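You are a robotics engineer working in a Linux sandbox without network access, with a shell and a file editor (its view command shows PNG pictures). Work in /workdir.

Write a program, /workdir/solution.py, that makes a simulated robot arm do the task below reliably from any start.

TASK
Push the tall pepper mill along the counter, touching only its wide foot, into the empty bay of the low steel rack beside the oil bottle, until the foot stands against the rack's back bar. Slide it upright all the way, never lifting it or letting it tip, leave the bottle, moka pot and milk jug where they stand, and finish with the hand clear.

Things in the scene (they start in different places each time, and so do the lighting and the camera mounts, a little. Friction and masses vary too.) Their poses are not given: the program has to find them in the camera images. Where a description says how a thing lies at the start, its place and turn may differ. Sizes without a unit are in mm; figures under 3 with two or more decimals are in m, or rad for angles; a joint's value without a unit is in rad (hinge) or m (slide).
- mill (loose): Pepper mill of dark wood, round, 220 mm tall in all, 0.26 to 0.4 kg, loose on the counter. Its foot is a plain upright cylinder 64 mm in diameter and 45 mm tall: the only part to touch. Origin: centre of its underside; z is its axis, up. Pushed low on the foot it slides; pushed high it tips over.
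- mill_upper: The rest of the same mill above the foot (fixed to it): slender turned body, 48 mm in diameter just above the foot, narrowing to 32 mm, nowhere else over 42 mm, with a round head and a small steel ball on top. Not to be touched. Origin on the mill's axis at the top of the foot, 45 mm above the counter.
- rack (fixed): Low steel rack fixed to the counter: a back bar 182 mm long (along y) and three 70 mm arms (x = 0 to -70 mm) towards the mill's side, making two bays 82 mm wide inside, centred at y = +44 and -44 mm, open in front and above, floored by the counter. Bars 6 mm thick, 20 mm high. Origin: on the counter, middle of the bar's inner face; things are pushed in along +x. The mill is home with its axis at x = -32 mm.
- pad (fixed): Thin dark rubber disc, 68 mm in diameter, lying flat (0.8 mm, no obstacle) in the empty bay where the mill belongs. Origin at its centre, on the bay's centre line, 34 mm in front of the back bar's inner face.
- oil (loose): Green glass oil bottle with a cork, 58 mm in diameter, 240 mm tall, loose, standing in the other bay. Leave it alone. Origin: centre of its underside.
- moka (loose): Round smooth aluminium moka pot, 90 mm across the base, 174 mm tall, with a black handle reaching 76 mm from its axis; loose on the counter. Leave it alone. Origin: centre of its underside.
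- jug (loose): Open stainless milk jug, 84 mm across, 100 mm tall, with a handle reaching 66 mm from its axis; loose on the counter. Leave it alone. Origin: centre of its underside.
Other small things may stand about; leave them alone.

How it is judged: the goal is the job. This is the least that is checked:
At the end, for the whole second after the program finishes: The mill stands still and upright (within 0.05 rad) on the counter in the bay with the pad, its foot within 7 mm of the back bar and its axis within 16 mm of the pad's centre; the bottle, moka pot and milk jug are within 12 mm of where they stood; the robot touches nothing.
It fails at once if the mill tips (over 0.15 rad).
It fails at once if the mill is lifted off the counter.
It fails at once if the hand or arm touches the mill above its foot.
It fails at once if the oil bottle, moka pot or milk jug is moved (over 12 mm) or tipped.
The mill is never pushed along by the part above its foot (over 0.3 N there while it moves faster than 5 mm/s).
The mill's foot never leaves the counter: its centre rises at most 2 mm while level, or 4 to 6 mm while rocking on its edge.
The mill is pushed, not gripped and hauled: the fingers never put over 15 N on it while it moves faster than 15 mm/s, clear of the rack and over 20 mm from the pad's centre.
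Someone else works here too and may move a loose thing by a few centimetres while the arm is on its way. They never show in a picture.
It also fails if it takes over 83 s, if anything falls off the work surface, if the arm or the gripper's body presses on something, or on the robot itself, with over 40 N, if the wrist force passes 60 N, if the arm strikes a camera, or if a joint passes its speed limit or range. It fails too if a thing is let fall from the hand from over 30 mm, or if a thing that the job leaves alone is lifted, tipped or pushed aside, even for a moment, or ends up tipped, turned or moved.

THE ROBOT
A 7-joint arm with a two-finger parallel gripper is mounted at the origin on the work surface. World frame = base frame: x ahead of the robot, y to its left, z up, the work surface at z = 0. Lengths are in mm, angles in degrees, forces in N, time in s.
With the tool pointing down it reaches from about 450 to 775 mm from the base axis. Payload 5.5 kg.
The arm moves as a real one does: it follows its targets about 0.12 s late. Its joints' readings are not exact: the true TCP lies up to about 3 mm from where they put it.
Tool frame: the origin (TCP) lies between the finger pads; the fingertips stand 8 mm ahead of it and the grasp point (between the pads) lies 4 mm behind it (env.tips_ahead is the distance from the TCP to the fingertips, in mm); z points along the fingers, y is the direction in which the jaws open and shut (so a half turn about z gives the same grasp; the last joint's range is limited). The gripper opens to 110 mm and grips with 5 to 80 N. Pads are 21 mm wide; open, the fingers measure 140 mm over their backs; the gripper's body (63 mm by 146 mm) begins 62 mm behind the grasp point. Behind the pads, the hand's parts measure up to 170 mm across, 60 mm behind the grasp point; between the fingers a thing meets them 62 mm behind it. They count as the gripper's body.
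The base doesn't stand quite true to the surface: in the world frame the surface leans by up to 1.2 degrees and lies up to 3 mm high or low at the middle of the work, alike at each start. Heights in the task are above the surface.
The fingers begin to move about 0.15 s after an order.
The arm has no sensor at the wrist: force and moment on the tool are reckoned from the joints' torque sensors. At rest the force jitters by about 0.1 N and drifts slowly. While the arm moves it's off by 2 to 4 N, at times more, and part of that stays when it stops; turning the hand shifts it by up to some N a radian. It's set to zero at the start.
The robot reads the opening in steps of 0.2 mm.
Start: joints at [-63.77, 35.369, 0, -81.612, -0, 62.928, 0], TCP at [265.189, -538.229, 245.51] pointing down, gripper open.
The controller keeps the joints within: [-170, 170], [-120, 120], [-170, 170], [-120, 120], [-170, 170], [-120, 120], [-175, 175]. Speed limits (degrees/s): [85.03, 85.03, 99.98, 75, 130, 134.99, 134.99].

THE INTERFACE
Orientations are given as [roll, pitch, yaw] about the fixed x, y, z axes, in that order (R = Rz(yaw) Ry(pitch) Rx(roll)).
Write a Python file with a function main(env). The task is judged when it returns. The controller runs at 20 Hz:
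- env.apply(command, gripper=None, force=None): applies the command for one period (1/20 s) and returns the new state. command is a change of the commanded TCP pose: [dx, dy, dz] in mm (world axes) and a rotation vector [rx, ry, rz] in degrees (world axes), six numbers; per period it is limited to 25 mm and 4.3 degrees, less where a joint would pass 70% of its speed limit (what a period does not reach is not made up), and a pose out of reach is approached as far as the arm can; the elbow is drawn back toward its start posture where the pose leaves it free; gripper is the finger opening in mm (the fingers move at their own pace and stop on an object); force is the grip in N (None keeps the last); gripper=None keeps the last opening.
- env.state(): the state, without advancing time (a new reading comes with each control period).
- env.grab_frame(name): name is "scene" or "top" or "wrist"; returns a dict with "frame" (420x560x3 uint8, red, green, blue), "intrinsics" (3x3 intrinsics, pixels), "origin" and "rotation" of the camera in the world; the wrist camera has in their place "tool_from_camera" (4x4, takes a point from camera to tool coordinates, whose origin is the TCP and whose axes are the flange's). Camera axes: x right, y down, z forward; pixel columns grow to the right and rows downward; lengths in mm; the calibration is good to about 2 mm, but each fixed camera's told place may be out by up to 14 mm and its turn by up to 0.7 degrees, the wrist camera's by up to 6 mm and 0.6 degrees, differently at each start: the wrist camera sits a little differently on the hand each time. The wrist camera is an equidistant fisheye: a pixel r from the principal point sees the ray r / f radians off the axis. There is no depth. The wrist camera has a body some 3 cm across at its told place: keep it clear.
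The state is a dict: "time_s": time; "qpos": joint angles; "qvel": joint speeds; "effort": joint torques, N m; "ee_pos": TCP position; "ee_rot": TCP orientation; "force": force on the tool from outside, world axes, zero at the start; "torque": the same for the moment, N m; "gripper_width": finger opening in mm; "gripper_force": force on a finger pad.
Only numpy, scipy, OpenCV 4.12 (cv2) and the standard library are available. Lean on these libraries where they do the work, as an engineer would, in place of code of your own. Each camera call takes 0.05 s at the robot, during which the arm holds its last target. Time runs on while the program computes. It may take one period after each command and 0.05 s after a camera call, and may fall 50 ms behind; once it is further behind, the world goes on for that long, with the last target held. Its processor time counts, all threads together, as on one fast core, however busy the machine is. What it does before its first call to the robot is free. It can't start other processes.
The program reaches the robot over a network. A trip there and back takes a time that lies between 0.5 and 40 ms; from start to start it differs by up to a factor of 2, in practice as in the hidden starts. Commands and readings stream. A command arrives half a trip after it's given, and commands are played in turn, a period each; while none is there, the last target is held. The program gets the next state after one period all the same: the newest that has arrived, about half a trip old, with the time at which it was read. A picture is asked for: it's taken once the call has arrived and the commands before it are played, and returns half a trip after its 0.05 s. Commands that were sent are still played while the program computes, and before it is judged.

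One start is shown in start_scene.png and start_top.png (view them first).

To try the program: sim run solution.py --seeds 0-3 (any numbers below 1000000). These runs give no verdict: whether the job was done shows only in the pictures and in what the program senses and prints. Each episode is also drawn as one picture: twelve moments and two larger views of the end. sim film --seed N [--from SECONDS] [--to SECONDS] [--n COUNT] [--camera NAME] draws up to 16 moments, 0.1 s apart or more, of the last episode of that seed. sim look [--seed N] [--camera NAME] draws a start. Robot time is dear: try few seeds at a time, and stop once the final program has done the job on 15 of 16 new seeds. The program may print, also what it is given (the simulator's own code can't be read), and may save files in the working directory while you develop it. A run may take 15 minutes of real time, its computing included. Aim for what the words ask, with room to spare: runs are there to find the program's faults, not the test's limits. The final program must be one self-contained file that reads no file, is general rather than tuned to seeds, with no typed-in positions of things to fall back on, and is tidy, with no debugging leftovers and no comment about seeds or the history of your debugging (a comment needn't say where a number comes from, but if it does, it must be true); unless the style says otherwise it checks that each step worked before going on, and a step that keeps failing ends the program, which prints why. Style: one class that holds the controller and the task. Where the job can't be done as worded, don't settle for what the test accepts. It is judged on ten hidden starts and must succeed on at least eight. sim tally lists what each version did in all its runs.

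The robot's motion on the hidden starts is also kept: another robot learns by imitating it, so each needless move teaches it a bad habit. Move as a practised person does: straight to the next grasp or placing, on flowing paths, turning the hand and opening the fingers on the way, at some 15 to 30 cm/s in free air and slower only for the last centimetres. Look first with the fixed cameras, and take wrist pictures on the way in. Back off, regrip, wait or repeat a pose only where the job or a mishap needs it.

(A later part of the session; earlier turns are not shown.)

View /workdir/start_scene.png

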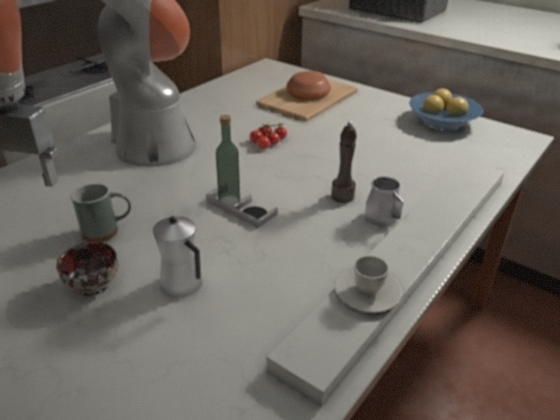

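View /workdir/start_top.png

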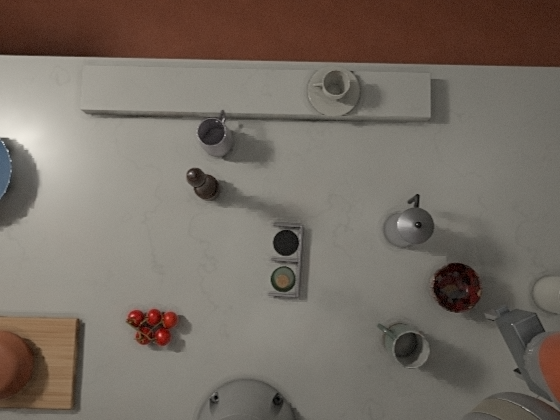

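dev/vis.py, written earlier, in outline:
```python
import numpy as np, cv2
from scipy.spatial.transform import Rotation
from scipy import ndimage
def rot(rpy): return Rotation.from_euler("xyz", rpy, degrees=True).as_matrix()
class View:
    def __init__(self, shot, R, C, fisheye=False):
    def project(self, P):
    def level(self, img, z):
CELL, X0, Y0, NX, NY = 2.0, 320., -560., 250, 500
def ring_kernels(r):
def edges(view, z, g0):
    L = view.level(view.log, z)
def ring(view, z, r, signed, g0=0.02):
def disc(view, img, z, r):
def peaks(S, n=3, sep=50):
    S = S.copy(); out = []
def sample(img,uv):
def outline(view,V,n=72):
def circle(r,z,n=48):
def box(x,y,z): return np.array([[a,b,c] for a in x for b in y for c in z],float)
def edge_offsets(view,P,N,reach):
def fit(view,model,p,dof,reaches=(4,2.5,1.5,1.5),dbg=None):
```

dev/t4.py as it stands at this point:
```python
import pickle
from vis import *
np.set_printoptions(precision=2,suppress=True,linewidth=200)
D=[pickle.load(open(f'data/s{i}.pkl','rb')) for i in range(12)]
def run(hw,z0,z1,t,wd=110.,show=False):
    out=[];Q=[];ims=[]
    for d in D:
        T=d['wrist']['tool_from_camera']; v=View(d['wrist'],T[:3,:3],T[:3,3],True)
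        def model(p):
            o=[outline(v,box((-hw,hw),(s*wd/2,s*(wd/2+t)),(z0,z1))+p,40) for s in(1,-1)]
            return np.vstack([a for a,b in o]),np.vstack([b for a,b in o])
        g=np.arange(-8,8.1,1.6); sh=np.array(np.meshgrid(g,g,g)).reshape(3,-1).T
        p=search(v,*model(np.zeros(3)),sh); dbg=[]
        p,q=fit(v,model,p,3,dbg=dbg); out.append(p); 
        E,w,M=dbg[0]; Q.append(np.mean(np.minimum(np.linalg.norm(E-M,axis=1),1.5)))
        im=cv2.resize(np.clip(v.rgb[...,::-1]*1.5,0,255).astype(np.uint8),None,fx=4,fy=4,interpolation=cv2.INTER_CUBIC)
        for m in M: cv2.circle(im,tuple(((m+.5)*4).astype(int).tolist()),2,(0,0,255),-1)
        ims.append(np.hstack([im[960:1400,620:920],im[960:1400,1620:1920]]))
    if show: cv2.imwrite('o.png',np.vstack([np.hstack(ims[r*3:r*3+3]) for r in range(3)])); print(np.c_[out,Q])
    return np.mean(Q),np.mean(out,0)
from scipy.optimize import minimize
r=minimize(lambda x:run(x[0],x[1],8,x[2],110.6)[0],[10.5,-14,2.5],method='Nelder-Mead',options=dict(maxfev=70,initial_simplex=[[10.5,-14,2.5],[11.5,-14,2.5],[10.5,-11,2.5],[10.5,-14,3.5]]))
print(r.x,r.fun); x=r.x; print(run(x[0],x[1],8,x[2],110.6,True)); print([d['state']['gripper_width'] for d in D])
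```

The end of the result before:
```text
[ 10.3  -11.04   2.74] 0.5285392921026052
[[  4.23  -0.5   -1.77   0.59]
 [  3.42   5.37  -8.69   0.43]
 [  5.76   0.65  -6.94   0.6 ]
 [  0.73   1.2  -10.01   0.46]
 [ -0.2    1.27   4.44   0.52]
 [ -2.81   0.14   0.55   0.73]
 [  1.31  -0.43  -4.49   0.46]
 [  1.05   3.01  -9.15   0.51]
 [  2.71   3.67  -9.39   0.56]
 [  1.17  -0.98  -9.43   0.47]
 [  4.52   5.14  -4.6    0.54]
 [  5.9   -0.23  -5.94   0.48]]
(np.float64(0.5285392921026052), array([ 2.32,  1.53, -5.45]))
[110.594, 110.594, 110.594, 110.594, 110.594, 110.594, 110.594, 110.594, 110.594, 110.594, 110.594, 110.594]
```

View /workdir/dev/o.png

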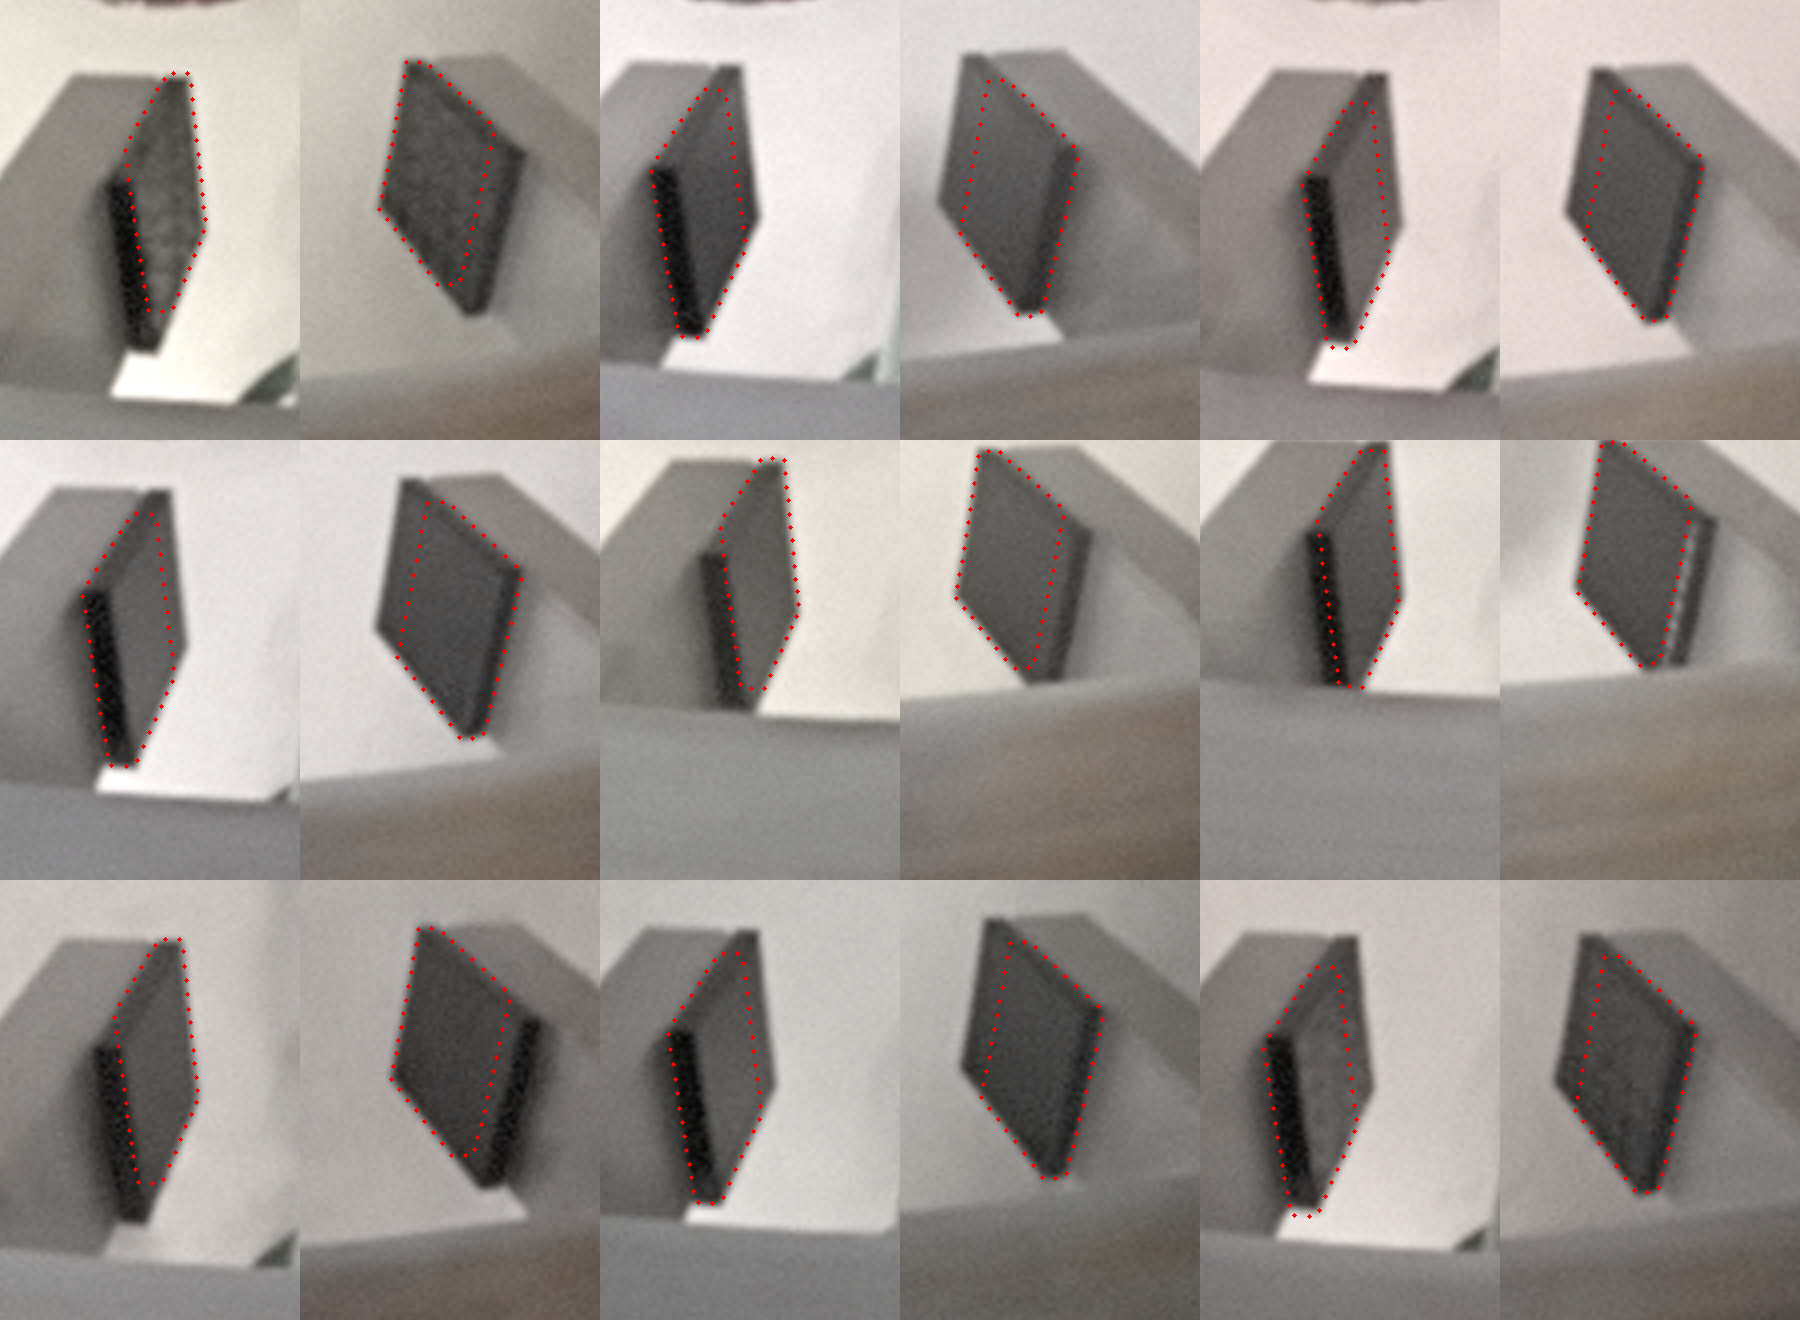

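```bash
cd /workdir/dev; sed -i 's/\[10.5,-14,2.5\],method/[10.5,-16.5,2.7],method/; s/initial_simplex=.*))/initial_simplex=[[10.5,-16.5,2.7],[11,-16.5,2.7],[10.5,-17.5,2.7],[10.5,-16.5,3.2]]))/' t4.py; python3 t4.py
```

View /workdir/dev/o.png

```text
[ 10.27 -18.45   2.78] 0.2620017199979566
[[ 4.19 -0.5  -1.69  0.32]
 [ 3.46  5.41 -1.21  0.21]
 [ 5.81  0.58  0.39  0.31]
 [ 0.78  1.22 -2.59  0.16]
 [-0.24  1.32  4.46  0.35]
 [-2.8  -0.07  2.24  0.33]
 [ 1.32 -0.44 -4.53  0.21]
 [ 1.12  2.99 -1.7   0.22]
 [ 2.79  3.58 -1.88  0.37]
 [ 1.18 -1.01 -1.95  0.17]
 [ 4.58  5.19  2.82  0.22]
 [ 5.94 -0.33  1.49  0.27]]
(np.float64(0.2620017199979566), array([ 2.34,  1.49, -0.35]))
[110.594, 110.594, 110.594, 110.594, 110.594, 110.594, 110.594, 110.594, 110.594, 110.594, 110.594, 110.594]
```

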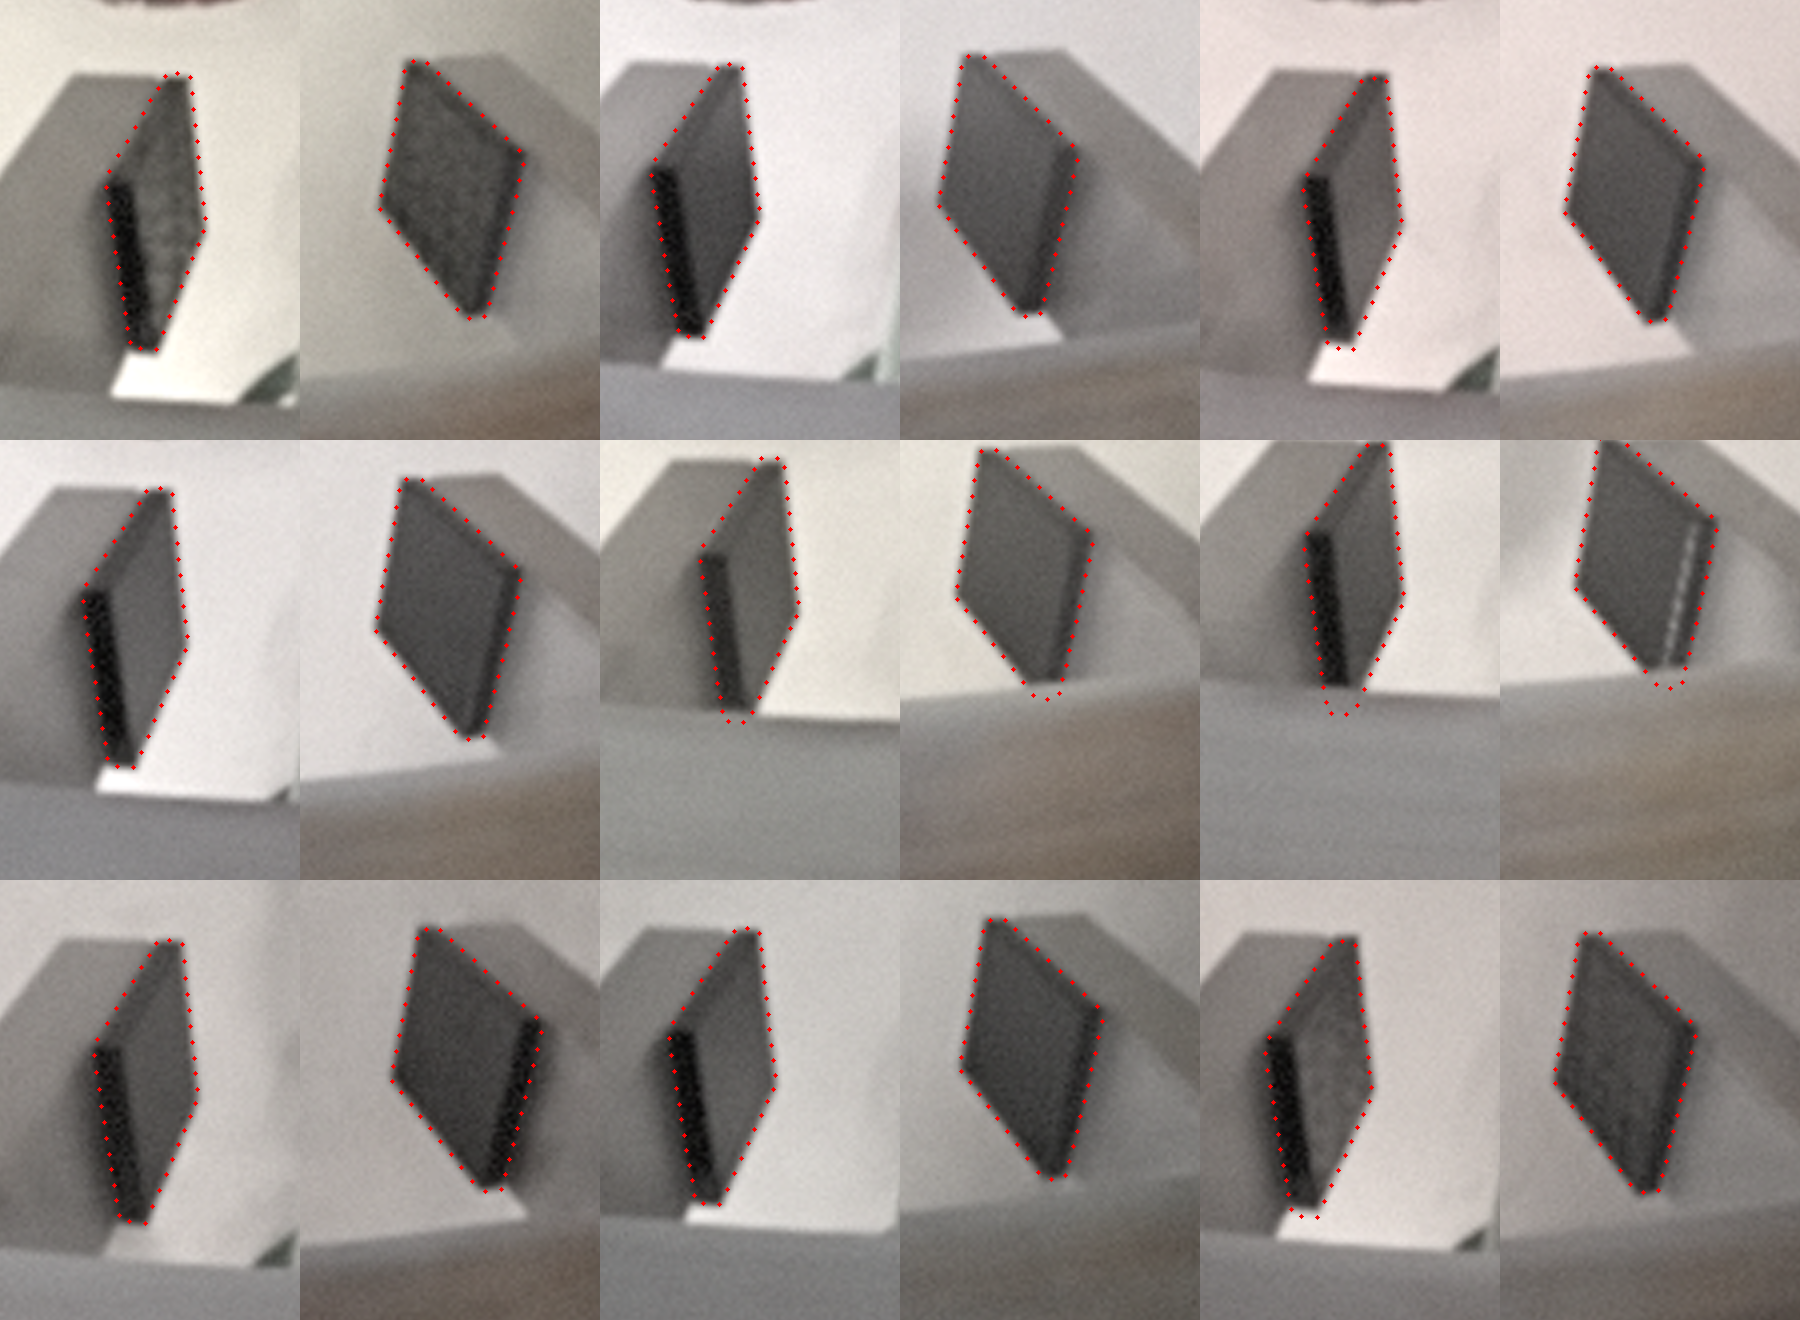

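```bash
cd /workdir/dev; cat > t5.py <<'E'
import pickle,time
from vis import *
np.set_printoptions(precision=2,suppress=True,linewidth=200)
log,pics=pickle.load(open('data/e1.pkl','rb'))
off=np.array([4.19,-.5,-1.69])
FOOT=np.vstack([circle(32,1),circle(32,44)])
def foot(v):
    def model(p):
        P,N=outline(v,FOOT+p,90)
        z=np.arange(45,221,6.)+p[2]; t=(z-v.C[2])/(P[:,2:]-v.C[2])
        Q=v.C[:2]+t[...,None]*(P-v.C)[:,None,:2]
        d=np.linalg.norm(Q-p[:2],axis=2); d[t<0]=99
        keep=d.min(1)>26
        return P[keep],N[keep]
    return model
ims=[]
for n,tag,d,a,b,i in pics:
    if n=='scene' or (tag=='start' and n=='wrist') or (n=='wrist' and a['time_s']<3.5): continue
    R=rot(b['ee_rot']); f=R[:,2]*[1,1,0]; f/=np.linalg.norm(f)+1e-9
    seat=b['ee_pos']+R@[-10.5,0,8]+f*np.sqrt(32**2-19**2)
    g=np.array([552,220,0.]) if a['time_s']<9 else seat*[1,1,0]
    if n=='wrist':
        T=d['tool_from_camera']; v=View(d,R@T[:3,:3],b['ee_pos']+R@(T[:3,3]-off),True)
    else: v=View(d,rot(d['rotation']),d['origin'])
    t0=time.time()
    m=foot(v); s=np.arange(-20,20.1,2); sh=np.array(np.meshgrid(s,s,[0])).reshape(3,-1).T
    p=g+search(v,*m(g),sh); dbg=[]
    p,q=fit(v,m,p,3 if n=='wrist' else 2,dbg=dbg)
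    print(n,tag,p,'%.2f'%q,'rel seat',p-seat,'vel',(b['ee_pos']-a['ee_pos'])/(b['time_s']-a['time_s']),'%.3f'%(time.time()-t0))
    E,w,M=dbg[0]; c=M.mean(0).astype(int); k=3 if n=='wrist' else 8; h=180//k+ (5 if k==3 else 0)
    im=cv2.resize(np.clip(v.rgb[...,::-1]*1.6,0,255).astype(np.uint8),None,fx=k,fy=k,interpolation=cv2.INTER_CUBIC)
    for mm,e in zip(M,E): cv2.circle(im,tuple(((mm+.5)*k).astype(int).tolist()),1,(0,0,255),-1);cv2.circle(im,tuple(((e+.5)*k).astype(int).tolist()),1,(0,255,0),-1)
    ims.append(cv2.getRectSubPix(im,(440,400),tuple((c*k).astype(float))))
ims+=[ims[0]*0]*4
cv2.imwrite('o.png',np.vstack([np.hstack(ims[r*4:r*4+4]) for r in range(5)]))
E
python3 t5.py
```

View /workdir/dev/o.png

```text
top start [550.39 220.73   0.  ] 0.95 rel seat [ 269.15  791.47 -237.52] vel [-0.09  0.11 -0.09] 0.007
wrist fly [542.68 221.2  -13.45] 0.86 rel seat [ -17.15  -35.79 -296.14] vel [ 10.9  139.6  -59.79] 0.007
wrist fly [541.83 218.04 -16.9 ] 0.98 rel seat [ -19.49  -76.65 -258.95] vel [   4.55   58.28 -132.89] 0.007
wrist fly [540.87 215.34 -19.43] 1.00 rel seat [ -21.88  -91.83 -189.65] vel [   0.77   11.44 -191.6 ] 0.006
wrist fly [539.92 213.46 -13.18] 0.98 rel seat [ -22.18  -88.76 -110.08] vel [  -3.78  -27.9  -160.41] 0.006
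wrist fly [539.16 212.45  -8.19] 0.93 rel seat [-20.74 -72.17 -56.66] vel [ -6.13 -47.92 -81.62] 0.006
wrist fly [539.1  213.95  -3.9 ] 0.88 rel seat [-18.63 -52.8  -33.61] vel [ -4.65 -36.99 -25.32] 0.007
wrist pre [539.22 216.12  -2.54] 0.87 rel seat [-17.65 -43.59 -28.54] vel [-0.05  0.1   0.06] 0.006
top pre [550.16 220.81   0.  ] 0.94 rel seat [ -6.71 -38.9  -26.  ] vel [0.01 0.04 0.01] 0.005
wrist seat [541.04 196.65  -2.49] 0.64 rel seat [ -8.52  -3.54 -28.47] vel [ 0.06 -0.25  0.05] 0.007
wrist push [543.69 178.28  -4.77] 0.43 rel seat [ -3.15   0.49 -30.73] vel [ -9.77 -81.21   0.29] 0.006
wrist push [541.27 133.83  -2.88] 0.62 rel seat [ -0.19  -0.07 -28.86] vel [-10.79 -87.57   0.23] 0.006
wrist push [535.58  88.31  -3.19] 0.66 rel seat [ -0.31  -0.28 -29.17] vel [-10.67 -85.93   0.28] 0.006
wrist push [530.06  43.66  -3.5 ] 0.68 rel seat [ -0.33  -0.26 -29.48] vel [-10.62 -86.21   0.3 ] 0.006
wrist push [526.33  13.29  -3.71] 0.67 rel seat [ -0.35  -0.31 -29.71] vel [ -1.8  -21.33   0.25] 0.006
wrist mid [526.18  12.38  -3.67] 0.68 rel seat [ -0.34  -0.24 -29.63] vel [-0.02 -0.05 -0.03] 0.007
top mid [538.33  17.53   0.  ] 0.83 rel seat [ 11.82   4.91 -25.96] vel [-0.08 -0.01 -0.07] 0.006
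wrist mouth [518.79 -47.23  -4.04] 0.72 rel seat [ -0.39  -0.29 -30.01] vel [-0.14 -0.12 -0.08] 0.008
top mouth [529.54 -43.71   0.  ] 0.98 rel seat [ 10.35   3.23 -25.97] vel [0.07 0.09 0.06] 0.007
```

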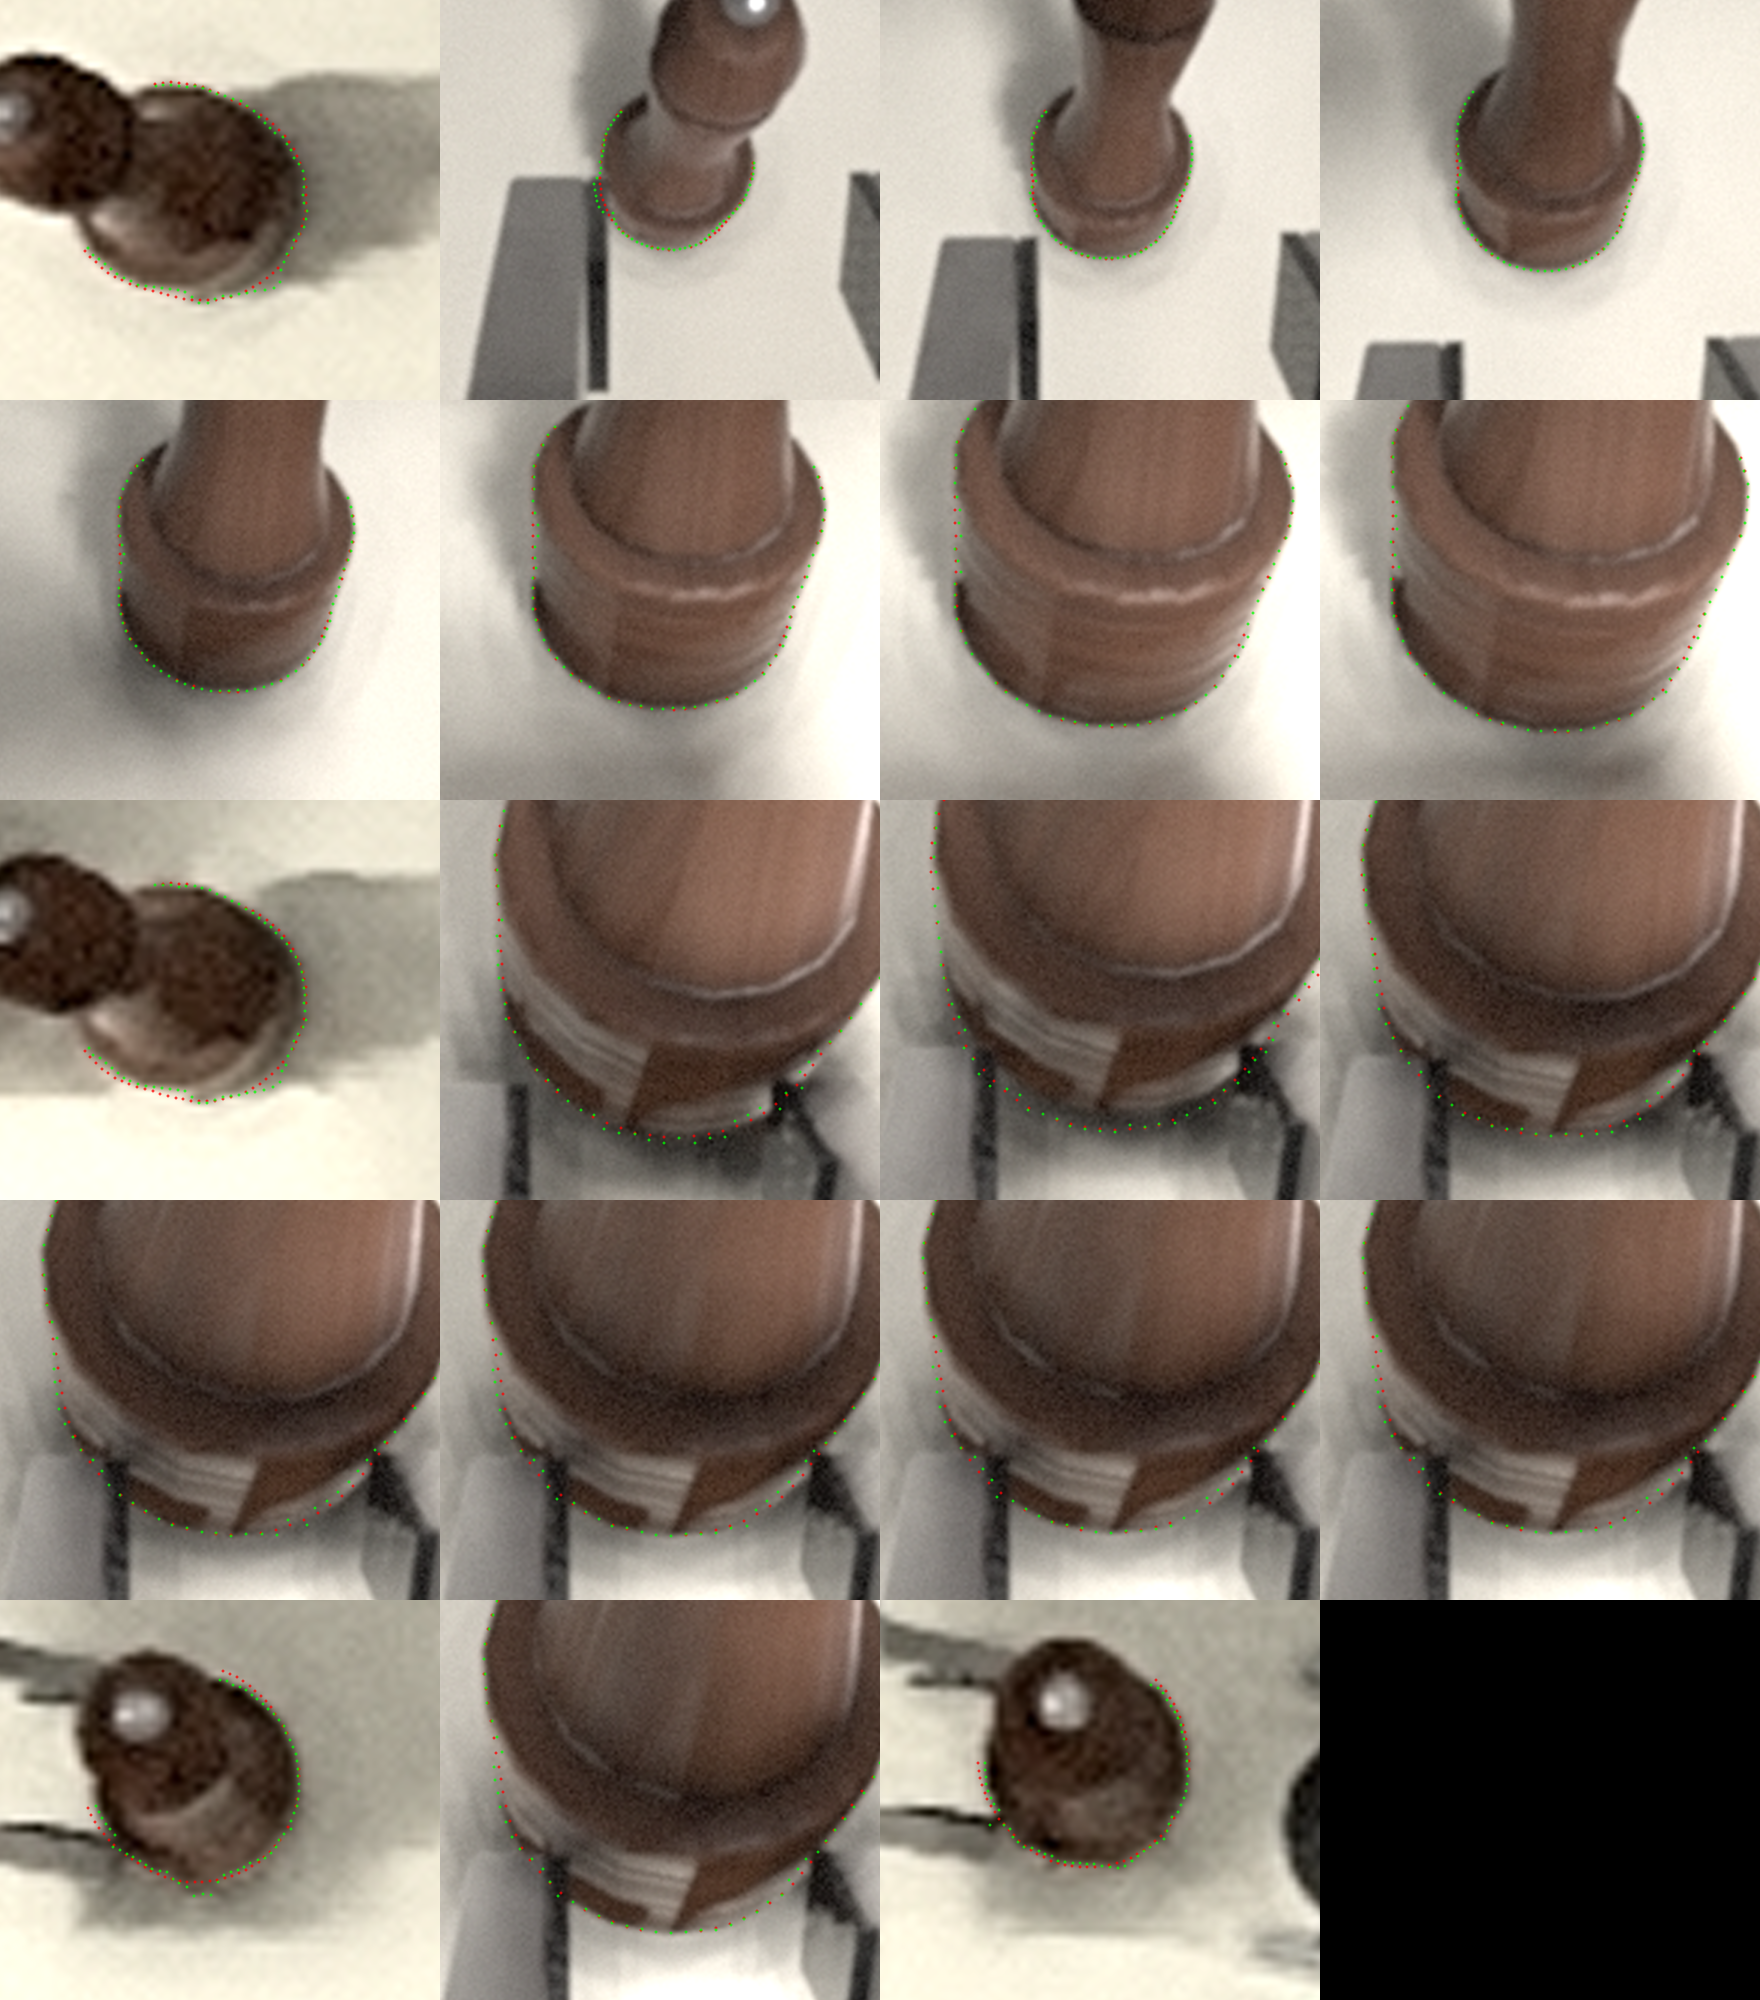

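```bash
cd /workdir/dev; python3 -c "
import cv2,numpy as np
I=[cv2.resize(cv2.convertScaleAbs(cv2.imread(f'looks/top_{s}.png')[70:330,110:470],alpha=1.4),None,fx=1.7,fy=1.7,interpolation=cv2.INTER_CUBIC) for s in (63,65,79,101,69,46,68,125,75)]
cv2.imwrite('o.png',np.vstack([np.hstack(I[r*3:r*3+3]) for r in range(3)]))"
```

View /workdir/dev/o.png

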